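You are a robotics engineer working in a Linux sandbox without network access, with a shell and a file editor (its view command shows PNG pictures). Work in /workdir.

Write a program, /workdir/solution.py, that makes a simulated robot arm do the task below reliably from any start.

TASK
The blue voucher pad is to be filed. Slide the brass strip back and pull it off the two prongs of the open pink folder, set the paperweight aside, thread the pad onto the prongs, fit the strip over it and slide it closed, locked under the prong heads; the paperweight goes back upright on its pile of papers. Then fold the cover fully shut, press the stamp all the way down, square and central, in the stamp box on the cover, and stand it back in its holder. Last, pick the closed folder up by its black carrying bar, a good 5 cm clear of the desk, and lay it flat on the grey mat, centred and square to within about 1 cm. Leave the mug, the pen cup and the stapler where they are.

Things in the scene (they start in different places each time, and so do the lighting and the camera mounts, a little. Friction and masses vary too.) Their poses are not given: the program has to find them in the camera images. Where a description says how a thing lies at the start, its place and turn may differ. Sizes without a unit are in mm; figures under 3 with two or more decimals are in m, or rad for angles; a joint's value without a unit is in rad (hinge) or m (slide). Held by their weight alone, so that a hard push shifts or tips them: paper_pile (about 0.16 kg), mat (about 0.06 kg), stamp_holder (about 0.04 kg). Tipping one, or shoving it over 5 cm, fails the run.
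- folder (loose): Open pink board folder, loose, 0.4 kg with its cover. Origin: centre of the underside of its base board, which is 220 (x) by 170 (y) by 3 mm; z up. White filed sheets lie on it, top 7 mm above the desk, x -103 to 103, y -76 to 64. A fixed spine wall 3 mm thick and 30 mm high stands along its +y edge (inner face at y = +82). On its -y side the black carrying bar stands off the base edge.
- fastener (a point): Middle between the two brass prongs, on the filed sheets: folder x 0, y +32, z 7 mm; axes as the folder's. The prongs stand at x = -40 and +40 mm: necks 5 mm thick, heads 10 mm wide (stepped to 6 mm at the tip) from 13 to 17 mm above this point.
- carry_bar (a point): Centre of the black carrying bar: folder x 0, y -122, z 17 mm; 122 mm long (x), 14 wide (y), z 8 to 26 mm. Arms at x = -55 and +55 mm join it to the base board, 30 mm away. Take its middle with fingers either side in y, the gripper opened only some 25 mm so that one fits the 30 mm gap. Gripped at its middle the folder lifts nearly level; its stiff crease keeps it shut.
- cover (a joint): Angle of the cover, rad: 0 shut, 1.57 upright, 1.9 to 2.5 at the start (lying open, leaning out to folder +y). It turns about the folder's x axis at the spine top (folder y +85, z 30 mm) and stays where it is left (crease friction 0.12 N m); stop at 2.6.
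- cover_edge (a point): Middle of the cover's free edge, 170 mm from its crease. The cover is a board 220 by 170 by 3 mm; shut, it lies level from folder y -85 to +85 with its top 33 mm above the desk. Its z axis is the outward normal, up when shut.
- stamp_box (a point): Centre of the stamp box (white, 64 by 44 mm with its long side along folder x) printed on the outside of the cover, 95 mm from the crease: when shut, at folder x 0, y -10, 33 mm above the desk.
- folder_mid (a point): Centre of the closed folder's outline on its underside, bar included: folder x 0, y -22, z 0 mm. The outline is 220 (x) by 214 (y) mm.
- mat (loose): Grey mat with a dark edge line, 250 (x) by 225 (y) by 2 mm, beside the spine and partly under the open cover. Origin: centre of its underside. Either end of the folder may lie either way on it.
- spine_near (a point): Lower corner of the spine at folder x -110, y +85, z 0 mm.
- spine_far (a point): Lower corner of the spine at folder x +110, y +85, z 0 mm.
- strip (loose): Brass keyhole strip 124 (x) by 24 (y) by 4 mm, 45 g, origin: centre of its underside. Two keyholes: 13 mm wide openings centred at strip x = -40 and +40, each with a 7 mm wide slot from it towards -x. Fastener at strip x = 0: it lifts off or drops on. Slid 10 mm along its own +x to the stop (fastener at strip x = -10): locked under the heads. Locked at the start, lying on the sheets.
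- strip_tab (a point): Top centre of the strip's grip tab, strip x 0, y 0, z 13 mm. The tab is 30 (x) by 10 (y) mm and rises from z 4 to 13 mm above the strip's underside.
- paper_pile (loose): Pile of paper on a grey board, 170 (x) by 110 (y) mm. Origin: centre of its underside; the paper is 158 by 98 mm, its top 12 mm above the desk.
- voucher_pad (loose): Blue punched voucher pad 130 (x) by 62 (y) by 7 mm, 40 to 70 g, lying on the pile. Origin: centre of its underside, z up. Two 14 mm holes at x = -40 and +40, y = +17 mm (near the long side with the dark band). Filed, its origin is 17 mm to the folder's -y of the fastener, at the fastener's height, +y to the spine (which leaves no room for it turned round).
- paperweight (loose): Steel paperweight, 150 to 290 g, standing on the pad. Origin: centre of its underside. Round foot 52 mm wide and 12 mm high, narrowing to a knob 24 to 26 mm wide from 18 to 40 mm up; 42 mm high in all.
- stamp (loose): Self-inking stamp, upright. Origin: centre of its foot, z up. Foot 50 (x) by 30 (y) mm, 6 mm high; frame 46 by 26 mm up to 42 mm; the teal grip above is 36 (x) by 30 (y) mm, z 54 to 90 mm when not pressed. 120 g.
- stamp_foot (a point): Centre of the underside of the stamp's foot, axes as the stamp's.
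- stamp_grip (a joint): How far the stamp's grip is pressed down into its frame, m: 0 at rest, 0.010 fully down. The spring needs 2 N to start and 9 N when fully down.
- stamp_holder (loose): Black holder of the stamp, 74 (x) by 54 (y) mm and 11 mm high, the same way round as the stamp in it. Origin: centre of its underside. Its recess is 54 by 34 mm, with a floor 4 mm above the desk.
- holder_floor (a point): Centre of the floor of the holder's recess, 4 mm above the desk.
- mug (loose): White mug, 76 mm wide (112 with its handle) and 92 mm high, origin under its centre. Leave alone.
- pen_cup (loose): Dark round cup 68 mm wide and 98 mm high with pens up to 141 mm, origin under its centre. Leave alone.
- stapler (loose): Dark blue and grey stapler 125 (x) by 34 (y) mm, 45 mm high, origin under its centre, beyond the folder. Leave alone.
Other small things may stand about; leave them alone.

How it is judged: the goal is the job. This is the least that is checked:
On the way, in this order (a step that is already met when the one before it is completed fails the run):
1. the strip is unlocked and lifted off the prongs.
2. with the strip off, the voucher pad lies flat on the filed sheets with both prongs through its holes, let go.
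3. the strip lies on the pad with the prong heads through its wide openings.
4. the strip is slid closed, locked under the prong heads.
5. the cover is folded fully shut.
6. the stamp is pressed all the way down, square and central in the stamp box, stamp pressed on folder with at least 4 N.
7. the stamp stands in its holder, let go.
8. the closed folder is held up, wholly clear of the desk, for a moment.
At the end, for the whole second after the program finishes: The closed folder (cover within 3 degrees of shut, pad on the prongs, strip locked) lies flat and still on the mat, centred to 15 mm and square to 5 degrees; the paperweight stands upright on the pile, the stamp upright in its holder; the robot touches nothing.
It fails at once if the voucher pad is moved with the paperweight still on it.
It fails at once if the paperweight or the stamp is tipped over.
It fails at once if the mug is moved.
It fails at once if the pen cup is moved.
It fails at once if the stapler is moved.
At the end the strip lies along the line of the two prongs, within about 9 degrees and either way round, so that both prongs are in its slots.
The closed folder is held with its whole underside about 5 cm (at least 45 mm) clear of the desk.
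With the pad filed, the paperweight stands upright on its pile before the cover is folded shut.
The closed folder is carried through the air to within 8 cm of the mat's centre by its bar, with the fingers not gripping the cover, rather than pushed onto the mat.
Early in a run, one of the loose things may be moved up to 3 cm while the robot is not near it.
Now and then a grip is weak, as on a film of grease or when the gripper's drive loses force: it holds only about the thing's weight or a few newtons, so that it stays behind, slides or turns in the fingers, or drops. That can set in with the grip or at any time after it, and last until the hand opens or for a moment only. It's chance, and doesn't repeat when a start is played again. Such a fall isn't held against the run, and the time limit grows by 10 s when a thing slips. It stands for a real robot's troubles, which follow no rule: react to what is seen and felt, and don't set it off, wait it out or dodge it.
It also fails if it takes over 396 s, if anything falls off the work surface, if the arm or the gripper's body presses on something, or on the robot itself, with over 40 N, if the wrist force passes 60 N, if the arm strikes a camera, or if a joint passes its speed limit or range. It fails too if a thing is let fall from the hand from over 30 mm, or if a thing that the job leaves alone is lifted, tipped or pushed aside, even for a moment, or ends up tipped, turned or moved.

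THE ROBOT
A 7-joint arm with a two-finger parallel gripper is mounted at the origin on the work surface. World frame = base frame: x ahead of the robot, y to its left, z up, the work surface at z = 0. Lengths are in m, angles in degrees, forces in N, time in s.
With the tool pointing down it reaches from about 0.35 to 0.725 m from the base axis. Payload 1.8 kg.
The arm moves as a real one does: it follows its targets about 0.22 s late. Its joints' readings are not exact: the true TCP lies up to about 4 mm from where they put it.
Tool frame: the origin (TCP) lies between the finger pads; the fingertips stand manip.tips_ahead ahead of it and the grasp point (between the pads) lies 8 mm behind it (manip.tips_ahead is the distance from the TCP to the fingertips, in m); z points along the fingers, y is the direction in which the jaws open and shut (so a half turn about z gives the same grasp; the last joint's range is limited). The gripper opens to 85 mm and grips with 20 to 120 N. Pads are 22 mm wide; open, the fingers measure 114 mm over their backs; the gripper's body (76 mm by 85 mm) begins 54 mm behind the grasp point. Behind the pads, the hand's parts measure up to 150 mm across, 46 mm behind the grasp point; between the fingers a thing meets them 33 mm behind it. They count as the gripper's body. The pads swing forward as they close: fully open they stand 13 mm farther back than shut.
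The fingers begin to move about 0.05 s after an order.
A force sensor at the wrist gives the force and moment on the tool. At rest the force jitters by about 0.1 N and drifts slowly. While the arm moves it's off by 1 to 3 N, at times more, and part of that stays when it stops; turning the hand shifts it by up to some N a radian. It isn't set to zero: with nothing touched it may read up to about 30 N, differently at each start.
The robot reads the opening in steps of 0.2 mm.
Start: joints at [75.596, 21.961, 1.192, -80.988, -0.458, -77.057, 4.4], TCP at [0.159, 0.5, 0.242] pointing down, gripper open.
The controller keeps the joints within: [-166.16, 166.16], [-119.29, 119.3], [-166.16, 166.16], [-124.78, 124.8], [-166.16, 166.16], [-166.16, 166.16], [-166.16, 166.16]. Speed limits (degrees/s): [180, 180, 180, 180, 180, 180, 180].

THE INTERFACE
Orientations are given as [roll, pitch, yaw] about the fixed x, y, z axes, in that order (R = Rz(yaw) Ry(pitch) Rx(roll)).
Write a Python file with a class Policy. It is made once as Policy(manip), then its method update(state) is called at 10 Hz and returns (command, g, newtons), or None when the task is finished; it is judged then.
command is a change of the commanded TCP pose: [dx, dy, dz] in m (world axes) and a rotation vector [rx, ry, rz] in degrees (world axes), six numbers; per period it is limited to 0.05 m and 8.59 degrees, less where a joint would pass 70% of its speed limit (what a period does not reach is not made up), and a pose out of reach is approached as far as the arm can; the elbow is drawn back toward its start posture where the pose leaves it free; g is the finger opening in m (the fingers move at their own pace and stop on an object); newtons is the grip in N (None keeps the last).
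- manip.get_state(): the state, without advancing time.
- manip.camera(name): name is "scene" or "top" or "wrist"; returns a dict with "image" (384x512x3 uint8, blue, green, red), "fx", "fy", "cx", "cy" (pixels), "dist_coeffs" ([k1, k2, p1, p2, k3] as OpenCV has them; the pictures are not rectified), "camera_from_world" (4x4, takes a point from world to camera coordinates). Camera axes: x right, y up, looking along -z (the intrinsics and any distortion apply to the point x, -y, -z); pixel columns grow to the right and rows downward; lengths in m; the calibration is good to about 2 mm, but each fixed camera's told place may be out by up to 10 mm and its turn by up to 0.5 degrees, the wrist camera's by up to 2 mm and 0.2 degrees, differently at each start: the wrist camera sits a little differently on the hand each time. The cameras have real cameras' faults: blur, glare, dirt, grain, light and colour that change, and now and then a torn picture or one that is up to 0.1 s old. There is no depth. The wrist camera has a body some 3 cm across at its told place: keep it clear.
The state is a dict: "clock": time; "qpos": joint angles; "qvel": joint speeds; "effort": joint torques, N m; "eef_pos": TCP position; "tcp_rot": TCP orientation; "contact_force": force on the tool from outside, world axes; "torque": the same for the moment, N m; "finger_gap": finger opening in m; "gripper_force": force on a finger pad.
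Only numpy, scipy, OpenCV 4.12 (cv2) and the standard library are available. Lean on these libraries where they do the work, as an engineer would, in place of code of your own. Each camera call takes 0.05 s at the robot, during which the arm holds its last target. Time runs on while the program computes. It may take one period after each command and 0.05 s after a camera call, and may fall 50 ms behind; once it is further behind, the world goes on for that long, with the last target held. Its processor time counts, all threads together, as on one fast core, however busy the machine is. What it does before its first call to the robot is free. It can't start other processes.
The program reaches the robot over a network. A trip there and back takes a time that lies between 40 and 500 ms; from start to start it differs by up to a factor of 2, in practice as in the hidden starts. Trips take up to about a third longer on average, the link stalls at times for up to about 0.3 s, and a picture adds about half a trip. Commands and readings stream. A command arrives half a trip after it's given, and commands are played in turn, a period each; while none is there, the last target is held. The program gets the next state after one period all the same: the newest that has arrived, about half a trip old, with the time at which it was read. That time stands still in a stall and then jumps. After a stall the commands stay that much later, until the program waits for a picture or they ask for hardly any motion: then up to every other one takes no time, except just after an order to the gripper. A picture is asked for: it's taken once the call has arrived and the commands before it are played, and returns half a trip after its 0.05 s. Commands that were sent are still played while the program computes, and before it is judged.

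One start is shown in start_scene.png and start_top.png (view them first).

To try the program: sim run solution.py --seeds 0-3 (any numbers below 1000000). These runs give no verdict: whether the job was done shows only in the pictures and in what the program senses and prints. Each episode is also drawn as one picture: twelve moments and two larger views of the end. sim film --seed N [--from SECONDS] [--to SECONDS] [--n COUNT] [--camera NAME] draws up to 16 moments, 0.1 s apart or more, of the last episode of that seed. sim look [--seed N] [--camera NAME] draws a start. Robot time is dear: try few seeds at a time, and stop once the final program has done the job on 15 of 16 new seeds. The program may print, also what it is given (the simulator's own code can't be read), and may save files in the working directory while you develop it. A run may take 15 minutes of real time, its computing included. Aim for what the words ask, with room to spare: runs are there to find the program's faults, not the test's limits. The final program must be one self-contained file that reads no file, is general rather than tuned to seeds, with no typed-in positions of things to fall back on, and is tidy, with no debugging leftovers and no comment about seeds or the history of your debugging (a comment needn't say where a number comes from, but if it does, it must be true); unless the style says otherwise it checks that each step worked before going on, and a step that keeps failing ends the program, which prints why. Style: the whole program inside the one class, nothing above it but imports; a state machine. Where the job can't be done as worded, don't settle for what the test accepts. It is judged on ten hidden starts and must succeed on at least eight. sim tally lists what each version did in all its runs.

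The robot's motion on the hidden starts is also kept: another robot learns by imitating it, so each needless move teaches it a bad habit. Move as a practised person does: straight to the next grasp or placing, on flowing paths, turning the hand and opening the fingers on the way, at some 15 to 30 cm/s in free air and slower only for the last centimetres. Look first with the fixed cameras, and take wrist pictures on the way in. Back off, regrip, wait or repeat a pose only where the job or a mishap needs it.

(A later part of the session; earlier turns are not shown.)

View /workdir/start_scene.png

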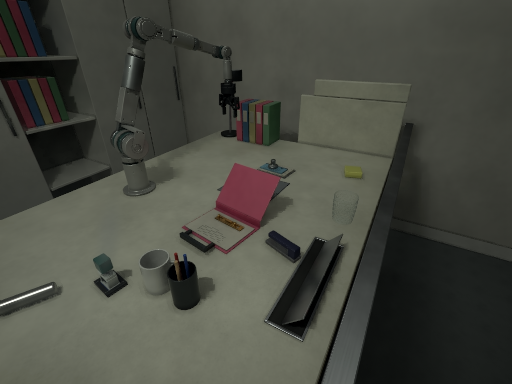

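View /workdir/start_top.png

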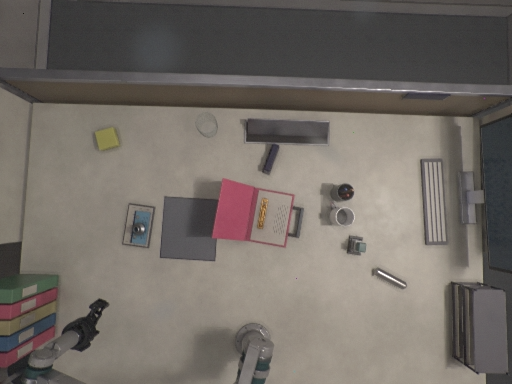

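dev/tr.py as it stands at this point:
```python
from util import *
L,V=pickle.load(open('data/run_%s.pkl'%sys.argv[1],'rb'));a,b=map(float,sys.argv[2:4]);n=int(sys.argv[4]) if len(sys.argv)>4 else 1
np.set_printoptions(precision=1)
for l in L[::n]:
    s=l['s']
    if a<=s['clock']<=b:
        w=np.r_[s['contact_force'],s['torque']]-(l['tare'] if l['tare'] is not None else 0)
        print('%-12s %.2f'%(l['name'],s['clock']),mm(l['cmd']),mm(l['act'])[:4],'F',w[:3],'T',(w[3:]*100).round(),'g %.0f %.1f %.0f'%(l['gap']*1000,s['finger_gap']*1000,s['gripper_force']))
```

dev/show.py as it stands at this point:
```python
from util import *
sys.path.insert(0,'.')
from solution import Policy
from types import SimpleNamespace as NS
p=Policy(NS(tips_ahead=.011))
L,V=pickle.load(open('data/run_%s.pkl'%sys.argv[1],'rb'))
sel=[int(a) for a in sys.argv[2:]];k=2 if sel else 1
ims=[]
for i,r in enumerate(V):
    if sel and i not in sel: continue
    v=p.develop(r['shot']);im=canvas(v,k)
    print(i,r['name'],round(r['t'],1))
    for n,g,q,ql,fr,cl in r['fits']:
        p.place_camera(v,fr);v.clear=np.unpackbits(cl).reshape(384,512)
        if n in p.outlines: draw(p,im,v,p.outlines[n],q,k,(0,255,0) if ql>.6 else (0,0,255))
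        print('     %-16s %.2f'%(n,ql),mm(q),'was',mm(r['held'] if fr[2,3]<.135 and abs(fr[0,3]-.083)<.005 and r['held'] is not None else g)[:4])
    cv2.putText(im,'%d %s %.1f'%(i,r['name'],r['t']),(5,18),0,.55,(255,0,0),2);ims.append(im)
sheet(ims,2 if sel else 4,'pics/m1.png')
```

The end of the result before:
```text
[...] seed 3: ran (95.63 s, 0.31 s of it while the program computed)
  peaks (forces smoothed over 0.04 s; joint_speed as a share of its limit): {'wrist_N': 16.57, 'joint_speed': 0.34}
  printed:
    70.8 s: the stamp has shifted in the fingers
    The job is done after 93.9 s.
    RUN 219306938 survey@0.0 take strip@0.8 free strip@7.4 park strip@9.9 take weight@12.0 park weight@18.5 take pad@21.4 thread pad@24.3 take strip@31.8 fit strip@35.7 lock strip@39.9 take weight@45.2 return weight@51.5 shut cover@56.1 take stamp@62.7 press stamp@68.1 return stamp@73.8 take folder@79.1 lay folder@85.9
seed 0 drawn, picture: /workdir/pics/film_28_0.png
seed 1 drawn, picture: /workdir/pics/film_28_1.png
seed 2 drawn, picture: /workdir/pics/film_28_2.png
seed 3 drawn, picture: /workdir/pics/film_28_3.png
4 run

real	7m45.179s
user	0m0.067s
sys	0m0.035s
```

```bash
cd /workdir; python3 dev/tr.py 219307144 5.6 8.2; echo; python3 dev/tr.py 219307144 12 14.2 2; echo;  python3 dev/tr.py 219306773 23.4 25.5; echo; python3 dev/tr.py 219306547 23.4 25.2;  echo; python3 dev/tr.py 219306773 47.5 56 2; python3 dev/show.py 219306773 | grep -A3 -E "lock|lay|take folder|stamp"
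```

```text
take strip   5.66 [503.6 105.4  23.6  -8.7   0.    0. ] [503.2 105.6  32.   -8.6] F [ 0.3 -0.  -0.3] T [-2. -1.  1.] g 24 24.1 0
take strip   5.77 [503.6 105.4  23.6  -8.7   0.    0. ] [503.3 104.8  28.   -8.7] F [ 0.   0.  -0.4] T [-0.  0.  0.] g 24 24.1 0
take strip   5.85 [503.6 105.4  23.6  -8.7   0.    0. ] [503.4 104.5  26.2  -8.7] F [0. 0. 0.] T [0. 0. 0.] g 0 24.1 0
take strip   5.95 [503.6 105.4  23.6  -8.7   0.    0. ] [503.5 104.3  25.   -8.8] F [ 0.3 -0.4  0.2] T [-2.  1. -0.] g 0 24.1 0
take strip   6.07 [503.6 105.4  23.6  -8.7   0.    0. ] [503.4 104.4  24.3  -8.7] F [-0.   0.2  0.5] T [-1.  1.  0.] g 0 24.1 0
take strip   6.15 [503.6 105.4  23.6  -8.7   0.    0. ] [503.3 104.6  23.8  -8.7] F [0.1 0.  0.1] T [-1.  1.  1.] g 0 21.5 0
take strip   6.26 [503.6 105.4  23.6  -8.7   0.    0. ] [503.6 104.7  23.6  -8.7] F [ 0.6 -0.3  0. ] T [-1.  9.  1.] g 0 8.5 42
free strip   6.35 [503.5 105.4  23.7  -8.7   0.    0. ] [503.6 104.7  23.6  -8.7] F [-0.1  0.1  4.9] T [-2.  2. -0.] g 0 8.5 42
free strip   6.46 [502.5 105.6  24.2  -8.7   0.    0. ] [503.6 104.7  23.5  -8.7] F [-0.3 -0.1  5.2] T [-3.  6. -0.] g 0 8.5 43
free strip   6.56 [500.7 105.9  25.1  -8.7   0.    0. ] [503.4 104.8  22.8  -8.7] F [-0.4 -0.4  2.6] T [-5.  3.  1.] g 0 10.0 5
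free strip   6.67 [498.7 106.2  26.1  -8.7   0.    0. ] [503.3 104.8  22.7  -8.7] F [-0.  -0.1  1.2] T [-2. -1.  1.] g 0 10.0 1
free strip   6.75 [496.8 106.5  27.1  -8.7   0.    0. ] [503.1 104.9  22.8  -8.7] F [-0.   0.1  0.4] T [-3.  0.  1.] g 0 10.0 1
free strip   6.86 [494.9 106.7  28.1  -8.7   0.    0. ] [502.8 104.9  23.3  -8.7] F [-0.4  0.   0.1] T [-2.  0.  1.] g 0 10.0 1
free strip   6.96 [493.9 106.9  28.9  -8.7   0.    0. ] [502.  105.   24.2  -8.7] F [-0.4 -0.2  0.2] T [-3. -0.  0.] g 0 10.0 1
free strip   7.07 [493.8 106.9  29.5  -8.7   0.    0. ] [500.6 105.2  25.3  -8.7] F [-0.3 -0.2  0.2] T [-3. -0.  1.] g 0 10.0 1
free strip   7.16 [493.8 106.9  30.1  -8.7   0.    0. ] [499.  105.4  26.3  -8.7] F [0.2 0.3 0.8] T [-2. -1.  1.] g 0 10.0 1
free strip   7.27 [493.8 106.9  31.2  -8.7   0.    0. ] [497.3 105.7  27.4  -8.8] F [-0.1  0.3 -0.1] T [ 1. -2.  0.] g 0 10.0 1
free strip   7.36 [493.8 106.9  33.4  -8.7   0.    0. ] [496.  105.8  28.3  -8.8] F [ 0.2 -0.4  0. ] T [-2. -1. -1.] g 0 10.0 1
free strip   7.42 [493.8 106.9  35.9  -8.7   0.    0. ] [495.2 105.9  28.9  -8.7] F [-0.2 -0.2 -0.3] T [-4.  1.  0.] g 0 10.0 1
free strip   7.53 [493.8 106.9  38.5  -8.7   0.    0. ] [494.6 106.3  29.6  -8.7] F [ 0.4 -0.2 -0. ] T [-5. -1. -0.] g 0 10.0 1
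free strip   7.65 [493.8 106.9  42.   -8.7   0.    0. ] [494.  106.8  30.5  -8.7] F [ 0.2 -0.3 -0.1] T [-3. -1. -0.] g 0 10.0 1
free strip   7.75 [493.8 106.9  47.3  -8.7   0.    0. ] [493.6 106.9  31.7  -8.7] F [-0.   0.2  0.6] T [-1. -0.  0.] g 0 9.4 0
free strip   7.85 [493.8 106.9  47.3  -8.7   0.    0. ] [493.1 106.7  33.3  -8.7] F [ 0.3 -0.1  0.2] T [-2. -0.  0.] g 24 0.0 0
free strip   7.97 [493.8 106.9  47.3  -8.7   0.    0. ] [492.4 106.3  35.6  -8.7] F [-0.2 -0.3  0.1] T [-2.  1.  1.] g 24 0.0 0
free strip   8.07 [493.8 106.9  47.3  -8.7   0.    0. ] [491.5 106.   37.9  -8.7] F [-0.2  0.2  0.1] T [-2. -0.  1.] g 24 0.0 0
free strip   8.15 [493.8 106.9  47.8  -8.7   0.    0. ] [490.8 105.8  40.9  -8.7] F [-0.6 -0.3  0.1] T [-3.  1.  1.] g 24 2.4 0

take strip   12.22 [504.3 105.2  23.6  -8.2   0.    0. ] [504.3 105.1  24.   -8.2] F [-0.7  0.2 -0.2] T [-2.  1.  0.] g 0 19.2 0
free strip   12.38 [504.2 105.2  23.7  -8.2   0.    0. ] [504.4 105.1  24.1  -8.4] F [-0.8  0.5  3. ] T [-0.  4. -1.] g 0 8.5 42
free strip   12.62 [501.3 105.7  25.   -8.2   0.    0. ] [504.3 105.1  23.8  -8.5] F [-0.2  0.2  0.6] T [-2. -2. -0.] g 0 10.0 4
free strip   12.78 [497.4 106.3  26.9  -8.2   0.    0. ] [504.1 105.2  23.6  -8.4] F [-0.4  0.3  0.4] T [ 0.  0. -0.] g 0 10.0 2
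free strip   13.01 [494.1 106.8  28.7  -8.2   0.    0. ] [503.4 105.1  22.8  -8.3] F [ 0.2 -0.1  1.8] T [ 9. -5.  1.] g 0 10.0 3
free strip   13.22 [493.9 106.8  30.   -8.2   0.    0. ] [499.6 105.2  24.5  -8.3] F [-0.6 -0.3 -0.1] T [-4. -1.  0.] g 0 10.0 2
free strip   13.40 [493.9 106.8  32.8  -8.2   0.    0. ] [496.3 106.4  27.1  -8.2] F [-1.   0.1 -0.3] T [-2.  2.  2.] g 0 10.0 2
free strip   13.57 [493.9 106.8  37.8  -8.2   0.    0. ] [494.3 106.8  28.9  -8.2] F [-0.6 -0.3 -0.5] T [-4.  1. -0.] g 0 10.0 2
free strip   13.81 [493.9 106.8  45.8  -8.2   0.    0. ] [493.5 106.9  31.   -8.2] F [-0.8 -0.1 -0.2] T [-1.  0.  1.] g 0 9.8 2
free strip   14.02 [493.9 106.8  45.8  -8.2   0.    0. ] [492.  106.5  34.4  -8.3] F [-0.8  0.2 -0.1] T [-1.  1.  1.] g 24 0.0 0

take pad     23.43 [462.2 366.6  18.5  14.    0.    0. ] [462.5 368.   32.5  14. ] F [-0.1  0.6 -0.2] T [-0. -0. -1.] g 75 74.9 0
take pad     23.58 [462.2 366.6  18.5  14.    0.    0. ] [462.2 366.9  24.2  14. ] F [0. 0. 0.] T [0. 0. 0.] g 0 74.9 0
take pad     23.68 [462.2 366.6  18.5  14.    0.    0. ] [462.2 366.6  21.4  14. ] F [ 0.6 -0.  -0.4] T [1. 1. 0.] g 0 74.9 0
take pad     23.77 [462.2 366.6  18.5  14.    0.    0. ] [462.3 366.4  20.1  14. ] F [ 0.6 -0.3  0.1] T [1. 1. 1.] g 0 74.9 0
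take pad     23.79 [462.2 366.6  18.5  14.    0.    0. ] [462.3 366.4  19.9  14. ] F [ 0.6 -0.4  0.1] T [1. 0. 0.] g 0 74.9 0
take pad     23.89 [462.2 366.6  18.5  14.    0.    0. ] [462.4 366.3  19.3  14. ] F [ 0.8 -0.4 -0. ] T [0. 0. 0.] g 0 74.9 0
take pad     24.07 [462.2 366.6  18.5  14.    0.    0. ] [462.4 366.3  19.   13.9] F [ 0.4  0.2 -0. ] T [ 4.  2. -0.] g 0 63.4 0
take pad     24.18 [462.2 366.6  18.5  14.    0.    0. ] [463.6 367.1  19.5  14. ] F [0.4 0.1 5.6] T [1. 3. 0.] g 0 60.5 46
thread pad   24.26 [462.2 366.6  18.6  14.    0.    0. ] [463.6 367.1  19.5  14. ] F [ 0.5 -0.1  4.5] T [ 1.  1. -0.] g 0 60.5 46
thread pad   24.38 [462.2 366.6  20.1  14.    0.    0. ] [463.1 367.2  18.8  13.9] F [0.3 0.3 0.3] T [ 2. -4.  2.] g 0 61.5 12
thread pad   24.48 [462.2 366.6  25.2  14.    0.    0. ] [462.7 366.9  18.6  13.9] F [ 0.7 -0.1 -0. ] T [ 4. -2.  1.] g 0 61.9 3
thread pad   24.56 [462.2 366.6  35.1  14.   -0.    0. ] [462.4 366.8  18.5  13.9] F [ 0.7  0.1 -0. ] T [ 1. -2.  1.] g 0 61.9 3
thread pad   24.66 [462.3 366.   48.8  14.   -0.    0. ] [462.1 366.8  18.5  13.9] F [ 0.9 -0.1 -0.3] T [ 1. -3.  2.] g 0 61.9 3
thread pad   24.74 [463.1 362.4  64.4  14.   -0.    0. ] [461.9 366.8  18.5  13.9] F [1.1 0.1 0. ] T [ 2. -2.  0.] g 0 61.9 3
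thread pad   24.86 [465.2 353.6  81.2  14.   -0.    0. ] [461.7 366.6  18.5  14. ] F [ 0.9 -0.3  0.2] T [ 3. -2. -0.] g 0 61.9 3
thread pad   24.98 [468.4 339.5  99.2  14.1  -0.    0. ] [461.  366.   18.5  14. ] F [ 0.9 -0.3 -0.7] T [ 4. -2.  0.] g 0 61.9 3
thread pad   25.07 [472.3 322.5 117.7  14.2  -0.    0. ] [459.3 364.7  20.   13.9] F [ 0.9 -0.1 -0.7] T [3. 2. 1.] g 0 61.9 3
thread pad   25.17 [476.4 304.9 136.4  14.3  -0.1   0. ] [458.9 364.2  27.1  14. ] F [ 0.6 -0.3  0. ] T [1. 1. 1.] g 0 60.1 0
thread pad   25.27 [476.4 304.9 136.4  14.3  -0.1   0. ] [460.5 364.9  40.7  14.1] F [ 1.2 -0.1 -0.1] T [ 3. -0.  0.] g 75 43.8 0
thread pad   25.38 [476.4 304.9 136.4  14.3  -0.1   0. ] [460.8 364.5  57.   14.3] F [ 0.   0.1 -0.4] T [ 1. -0. -0.] g 75 26.8 0
thread pad   25.44 [476.4 304.9 136.4  14.3  -0.1   0. ] [459.9 363.6  66.2  14.3] F [-0.6  1.2 -0.2] T [13.  7.  0.] g 75 17.4 0

take pad     23.42 [528.1 470.9  18.8  11.3   0.    0. ] [528.9 473.2  30.9  11.4] F [-0.2  0.7  0.3] T [2. 1. 0.] g 75 74.9 0
take pad     23.54 [528.1 470.9  18.8  11.3   0.    0. ] [527.8 472.8  24.5  11.4] F [-0.2  0.9 -0. ] T [2. 3. 1.] g 75 74.9 0
take pad     23.62 [528.1 470.9  18.8  11.3   0.    0. ] [527.5 472.5  22.1  11.4] F [0. 0. 0.] T [0. 0. 0.] g 0 74.9 0
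take pad     23.73 [528.1 470.9  18.8  11.3   0.    0. ] [527.2 472.4  20.4  11.4] F [-0.6 -0.6  0.3] T [ 1. -1. -1.] g 0 74.9 0
take pad     23.83 [528.1 470.9  18.8  11.3   0.    0. ] [527.1 472.2  19.7  11.4] F [-0.3 -0.5  0.8] T [-0. -1.  0.] g 0 74.9 0
take pad     23.93 [528.1 470.9  18.8  11.3   0.    0. ] [527.4 471.8  19.5  11.4] F [-0.5 -0.4  0.5] T [-0. -1.  1.] g 0 69.3 0
take pad     24.05 [528.1 470.9  18.8  11.3   0.    0. ] [528.  471.4  19.9  11.5] F [-0.2 -0.5  2.8] T [-0.  5.  1.] g 0 60.5 46
thread pad   24.15 [528.1 470.9  18.9  11.3   0.    0. ] [527.9 471.5  19.8  11.4] F [-0.1 -0.3  3.8] T [6. 2. 0.] g 0 60.5 46
thread pad   24.24 [528.1 470.9  20.4  11.3   0.    0. ] [527.9 471.5  19.8  11.4] F [-0.1 -0.   3.5] T [4. 1. 0.] g 0 60.5 46
thread pad   24.35 [528.1 470.9  25.5  11.3   0.    0. ] [527.4 471.4  18.8  11.4] F [-0.4 -0.8  0.8] T [ 1. -2.  0.] g 0 61.9 1
thread pad   24.43 [528.1 470.9  35.4  11.3  -0.   -0. ] [527.2 471.3  18.6  11.4] F [-0.3 -0.5  0.5] T [ 0. -1.  2.] g 0 61.9 1
thread pad   24.55 [528.1 470.1  48.7  11.2  -0.   -0. ] [527.2 471.3  18.6  11.4] F [-0.  -0.4  0.5] T [ 0. -1.  1.] g 0 61.9 1
thread pad   24.63 [527.8 465.2  62.8  10.9  -0.   -0. ] [527.2 471.3  18.6  11.4] F [-0.3 -0.4  0.5] T [-0. -2.  1.] g 0 61.9 1
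thread pad   24.73 [527.1 453.2  75.7  10.1  -0.   -0. ] [526.1 470.4  18.6  11.4] F [-0.3 -0.5 -0.3] T [ 5. -2. -1.] g 0 61.9 1
thread pad   24.83 [526.1 434.3  87.3   8.9  -0.   -0. ] [524.2 468.8  21.3  11.3] F [-0.7  0.4 -1. ] T [ 3.  3. -1.] g 0 61.9 1
thread pad   24.93 [524.8 411.5  98.3   7.4  -0.   -0. ] [525.8 468.7  31.6  11.3] F [-0.3  0.4 -0.6] T [ 1. -3.  0.] g 0 57.7 0
thread pad   25.03 [524.8 411.5  98.3   7.4  -0.   -0. ] [526.2 468.4  46.6  11.2] F [-0.4  0.6 -0.5] T [ 2. -2.  1.] g 75 41.3 0
thread pad   25.06 [524.8 411.5  98.3   7.4  -0.   -0. ] [526.  468.   50.2  11.2] F [-0.7 -0.2 -0.5] T [-1. -1. -0.] g 75 37.3 0

fit strip    47.63 [545.4 -11.9  31.6  16.3  -0.1  -0.1] [545.3 -11.9  38.4  16.3] F [-0.1 -0.1  0.4] T [ 1. -0.  1.] g 0 8.3 41
fit strip    47.84 [545.4 -11.9  31.6  16.3  -0.1  -0.1] [545.4 -12.   36.9  16.3] F [0.1 0.3 0.8] T [ 1. -1.  1.] g 0 8.3 41
fit strip    48.01 [545.4 -11.9  31.6  16.3  -0.1  -0.1] [545.3 -11.9  34.9  16.3] F [0.4 0.4 0.8] T [ 1. -0.  2.] g 0 8.3 41
lock strip   48.25 [545.4 -11.9  31.6  16.3  -0.1  -0.1] [545.3 -11.9  32.5  16.3] F [-0.   0.3  0.5] T [1. 1. 1.] g 0 8.3 41
lock strip   48.44 [545.5 -11.9  31.6  16.3  -0.1  -0.1] [545.3 -12.   31.9  16.3] F [0.  0.3 1.3] T [1. 3. 2.] g 0 8.3 42
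lock strip   48.65 [548.5 -11.   31.7  16.3  -0.1  -0.1] [545.4 -12.   31.9  16.3] F [-0.1  0.3  1.7] T [2. 6. 2.] g 0 8.3 42
lock strip   48.85 [552.8  -9.8  31.8  16.3  -0.1  -0.1] [545.4 -12.   31.9  16.3] F [-0.1  0.4  2.4] T [1. 7. 1.] g 0 8.3 42
lock strip   49.06 [556.   -8.8  32.   16.3  -0.1  -0.1] [545.4 -12.   31.8  16.3] F [-0.5  0.4  5.7] T [ 6. 15.  1.] g 0 8.3 42
lock strip   49.23 [556.1  -8.8  32.   16.3  -0.1  -0.1] [546.3 -12.2  31.8  16.2] F [-1.2  0.8  8.3] T [ 5. 26.  1.] g 0 8.3 42
lock strip   49.45 [556.1  -8.8  32.   16.3  -0.1  -0.1] [550.1 -12.   31.8  16.1] F [-1.5 -0.1  7.1] T [ 2. 24.  1.] g 0 8.3 42
lock strip   49.63 [556.1  -8.8  32.   16.3  -0.1  -0.1] [552.6 -11.5  31.8  16.1] F [-2.   0.4  7.5] T [ 6. 28.  1.] g 0 8.3 42
lock strip   49.86 [556.1  -8.8  32.   16.3  -0.1  -0.1] [553.7 -11.2  31.8  16.1] F [-1.4 -0.1  7.6] T [ 6. 25.  1.] g 0 8.3 42
lock strip   50.05 [556.1  -8.8  32.   16.3  -0.1  -0.1] [553.9 -11.1  31.8  16.1] F [-1.7 -0.1  7.4] T [ 6. 25.  1.] g 0 8.3 42
lock strip   50.23 [556.1  -8.8  32.   16.3  -0.1  -0.1] [553.9 -11.1  31.8  16.1] F [-1.8 -0.   7.4] T [ 5. 26. -0.] g 0 8.3 42
lock strip   50.46 [556.1  -8.8  32.   16.3  -0.1  -0.1] [553.9 -11.1  31.8  16.1] F [-1.8  0.   7.5] T [ 6. 25. -0.] g 0 8.3 42
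lock strip   50.62 [556.2  -8.8  32.   16.3  -0.1  -0.1] [553.9 -11.1  31.8  16.1] F [-1.6  0.1  7.7] T [ 6. 25.  0.] g 0 8.3 42
lock strip   51.33 [556.6  -8.8  31.9  16.2  -0.1  -0.1] [553.9 -11.1  31.8  16.1] F [-1.8  0.1  7.7] T [ 6. 25.  0.] g 0 8.3 42
lock strip   51.51 [556.6  -8.8  31.9  16.2  -0.1  -0.1] [553.9 -11.1  31.8  16.1] F [-1.7 -0.   7.6] T [ 7. 25. -0.] g 0 8.3 42
lock strip   51.76 [556.6  -8.8  31.9  16.2  -0.1  -0.1] [554.  -11.1  31.8  16.1] F [-1.8  0.4  7.7] T [ 7. 25. -0.] g 0 8.3 42
lock strip   51.93 [556.6  -8.8  31.9  16.2  -0.1  -0.1] [554.3 -11.   31.8  16.1] F [-1.8  0.5  7.7] T [ 8. 26.  1.] g 0 8.3 42
lock strip   52.15 [556.6  -8.8  31.9  16.2  -0.1  -0.1] [554.3 -11.   31.8  16.1] F [-1.6  0.4  7.4] T [ 8. 28.  1.] g 0 8.3 42
lock strip   52.35 [556.6  -8.8  31.9  16.2  -0.1  -0.1] [554.3 -11.   31.8  16.1] F [-1.6  0.3  7.5] T [ 9. 27.  1.] g 0 8.3 42
lock strip   52.54 [556.6  -8.8  31.9  16.2  -0.1  -0.1] [554.3 -11.   31.8  16.1] F [-1.7  0.2  7.7] T [ 8. 27.  1.] g 0 8.3 42
lock strip   52.74 [556.6  -8.8  31.9  16.2  -0.1  -0.1] [554.3 -11.   31.8  16.1] F [-1.8  0.4  7.6] T [ 9. 27.  1.] g 0 8.3 42
lock strip   53.50 [556.6  -8.8  31.9  16.2  -0.1  -0.1] [554.4 -11.   31.8  16.1] F [-1.7  0.3  7.4] T [ 5. 26.  1.] g 0 8.3 42
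lock strip   53.71 [556.6  -8.9  31.9  16.2  -0.1  -0.1] [554.4 -11.   31.8  16.1] F [-1.8  0.5  7.8] T [ 5. 27.  1.] g 0 8.3 42
lock strip   53.88 [556.6  -8.9  31.9  16.2  -0.1  -0.1] [554.4 -11.   31.8  16.1] F [-1.9  0.4  7.8] T [ 5. 26.  1.] g 0 8.3 42
lock strip   54.11 [556.6  -8.9  31.9  16.2  -0.1  -0.1] [554.4 -11.   31.8  16.1] F [-1.7  0.2  7.6] T [ 6. 26.  0.] g 0 8.3 42
lock strip   54.31 [556.6  -8.9  31.9  16.2  -0.1  -0.1] [554.4 -11.   31.8  16.1] F [-1.9  0.2  7.7] T [ 6. 26.  1.] g 0 8.3 42
lock strip   54.48 [556.6  -8.9  31.9  16.2  -0.1  -0.1] [554.4 -11.   31.8  16.1] F [-1.7  0.4  7.5] T [ 6. 27.  1.] g 0 8.3 42
lock strip   54.72 [556.6  -8.9  31.9  16.2  -0.1  -0.1] [554.4 -11.   31.8  16.1] F [-1.8  0.3  7.7] T [ 5. 26. -0.] g 0 8.3 42
lock strip   54.91 [556.6  -8.9  31.9  16.2  -0.1  -0.1] [554.4 -11.   31.8  16.1] F [-1.7  0.3  7.6] T [ 5. 26.  0.] g 0 8.3 42
lock strip   55.12 [556.6  -8.9  31.9  16.2  -0.1  -0.1] [554.4 -11.   31.8  16.1] F [-1.8  0.3  7.4] T [ 5. 26.  2.] g 0 8.3 42
lock strip   55.86 [556.6  -8.9  31.9  16.2  -0.1  -0.1] [554.4 -11.   31.8  16.1] F [-1.8  0.6  7.3] T [ 7. 26.  0.] g 0 8.3 42
10 lock strip 50.6
     strip            1.00 [ -2.87   0.1  -17.19   0.02   0.12   0.07] was [ -2.69   0.01 -17.2    0.  ]
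     open folder      1.00 [552.05 -43.38  -0.09  16.24   0.     0.  ] was [551.79 -43.41  -0.05  16.26]
11 lock strip 52.8
     strip            1.00 [ -2.91   0.13 -17.2    0.03   0.12   0.07] was [ -2.87   0.1  -17.19   0.02]
     open folder      1.00 [552.05 -43.4   -0.1   16.26   0.     0.  ] was [552.05 -43.38  -0.09  16.24]
12 lock strip 55.1
     strip            1.00 [ -2.9    0.15 -17.2    0.03   0.13   0.07] was [ -2.91   0.13 -17.2    0.03]
     open folder      1.00 [552.04 -43.39  -0.1   16.24   0.     0.  ] was [552.05 -43.4   -0.1   16.26]
13 take strip 58.6
--
14 lock strip 63.6
     strip            1.00 [ -2.64   0.06 -17.14   0.01   0.06   0.01] was [ -3.13   0.   -17.14   0.  ]
     open folder      1.00 [552.11 -43.57  -0.1   16.26   0.     0.  ] was [551.72 -43.37  -0.05  16.22]
15 lock strip 65.8
     strip            1.00 [ -2.66   0.11 -17.14   0.02   0.06   0.01] was [ -2.64   0.06 -17.14   0.01]
     open folder      1.00 [552.11 -43.53  -0.1   16.24   0.     0.  ] was [552.11 -43.57  -0.1   16.26]
16 lock strip 68.0
     strip            1.00 [ -2.65   0.11 -17.13   0.02   0.06   0.01] was [ -2.66   0.11 -17.14   0.02]
     open folder      1.00 [552.11 -43.52  -0.06  16.21   0.     0.  ] was [552.11 -43.53  -0.1   16.24]
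17 take strip 71.6
--
18 lock strip 76.3
     strip            1.00 [ -2.68   0.07 -17.15   0.02   0.04   0.01] was [ -3.12   0.   -17.15   0.  ]
     open folder      1.00 [552.21 -43.74  -0.1   16.22   0.     0.  ] was [551.76 -43.5   -0.02  16.18]
19 lock strip 78.5
     strip            1.00 [ -2.62   0.11 -17.15   0.02   0.04   0.01] was [ -2.68   0.07 -17.15   0.02]
     open folder      1.00 [552.21 -43.75  -0.05  16.24   0.     0.  ] was [552.21 -43.74  -0.1   16.22]
20 lock strip 80.7
     strip            1.00 [ -2.67   0.13 -17.15   0.03   0.05   0.01] was [ -2.62   0.11 -17.15   0.02]
     open folder      1.00 [552.21 -43.75  -0.08  16.23   0.     0.  ] was [552.21 -43.75  -0.05  16.24]
21 take strip 84.3
--
22 lock strip 89.2
     strip            1.00 [ -2.6    0.05 -17.15   0.01   0.03   0.04] was [ -3.05   0.   -17.15   0.  ]
     open folder      1.00 [552.35 -44.06  -0.04  16.22   0.     0.  ] was [551.84 -43.71  -0.02  16.18]
23 take weight 93.7
--
     stamp from above 0.93 [ 540.85 -265.62    0.    159.86    0.      0.  ] was [ 542.48 -268.5     0.    157.5 ]
     pen cup          1.00 [ 598.06 -367.03    0.      0.      0.      0.  ] was [ 599.27 -366.21    0.      0.  ]
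26 take stamp 109.9
     stamp in holder  0.94 [ 545.99 -280.72   -0.04  -19.12    0.      0.  ] was [ 545.44 -279.79   -0.04  -20.01]
27 take stamp 110.4
     shut folder      1.00 [551.99 -35.5    0.    16.47   0.     0.  ] was [552.35 -36.06   0.    16.22]
     mat              1.00 [593.8  209.93   0.    -2.03   0.     0.  ] was [595.42 209.42   0.    -2.29]
28 press stamp 115.6
     stamp            0.61 [  0.32  -0.   -73.49   0.    -0.04   0.1 ] was [ -0.25   0.   -73.5    0.  ]
     stamp            0.41 [ 35.86  -0.01 -90.32   0.   -17.07   0.1 ] was [ -0.25   0.   -73.5    0.  ]
     shut folder      0.91 [555.4  -48.69  -0.08  16.53   0.     0.  ] was [556.35 -48.06  -0.04  16.22]
29 return stamp 121.2
     stamp            0.55 [  0.71  -0.   -73.42   0.    -0.09   0.1 ] was [  0.32  -0.   -73.49   0.  ]
     stamp            0.43 [ 14.57  -0.   -88.02   0.    -5.1    0.1 ] was [  0.32  -0.   -73.49   0.  ]
     holder           1.00 [ 545.68 -280.47   -0.04  -19.61    0.      0.  ] was [ 545.99 -280.72   -0.04  -19.12]
30 take folder 126.8
     shut folder      0.87 [555.53 -48.68   0.03  16.5    0.     0.  ] was [555.4  -48.69  -0.08  16.53]
     pen cup          1.00 [ 602.36 -383.69   -0.04    0.13    0.      0.  ] was [ 602.88 -383.07   -0.04    0.13]
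31 lay folder 139.4
     shut folder      0.48 [598.66 217.9    1.95  -2.03   0.     0.  ] was [597.72 218.78   1.92  -1.97]
32 lay folder 140.2
     shut folder      0.49 [598.7  217.87   1.96  -2.12   0.     0.  ] was [597.72 218.78   1.92  -1.97]
33 lay folder 141.0
     shut folder      0.48 [598.57 217.87   1.96  -1.98   0.     0.  ] was [597.72 218.78   1.92  -1.97]
34 take folder 142.6
     shut folder      0.78 [598.54 217.62   2.05  -1.97   0.     0.  ] was [597.72 218.78   1.92  -1.97]
     pen cup          0.00 [ 592.36 -393.69   -0.04    0.13    0.      0.  ] was [ 592.36 -393.69   -0.04    0.13]
35 lay folder 153.8
     shut folder      0.51 [598.22 218.52   1.95  -2.21   0.     0.  ] was [597.72 218.78   1.92  -1.97]
     mat              1.00 [596.57 197.1   -0.08  -1.92   0.     0.  ] was [596.96 196.79  -0.08  -1.97]
36 lay folder 154.4
```

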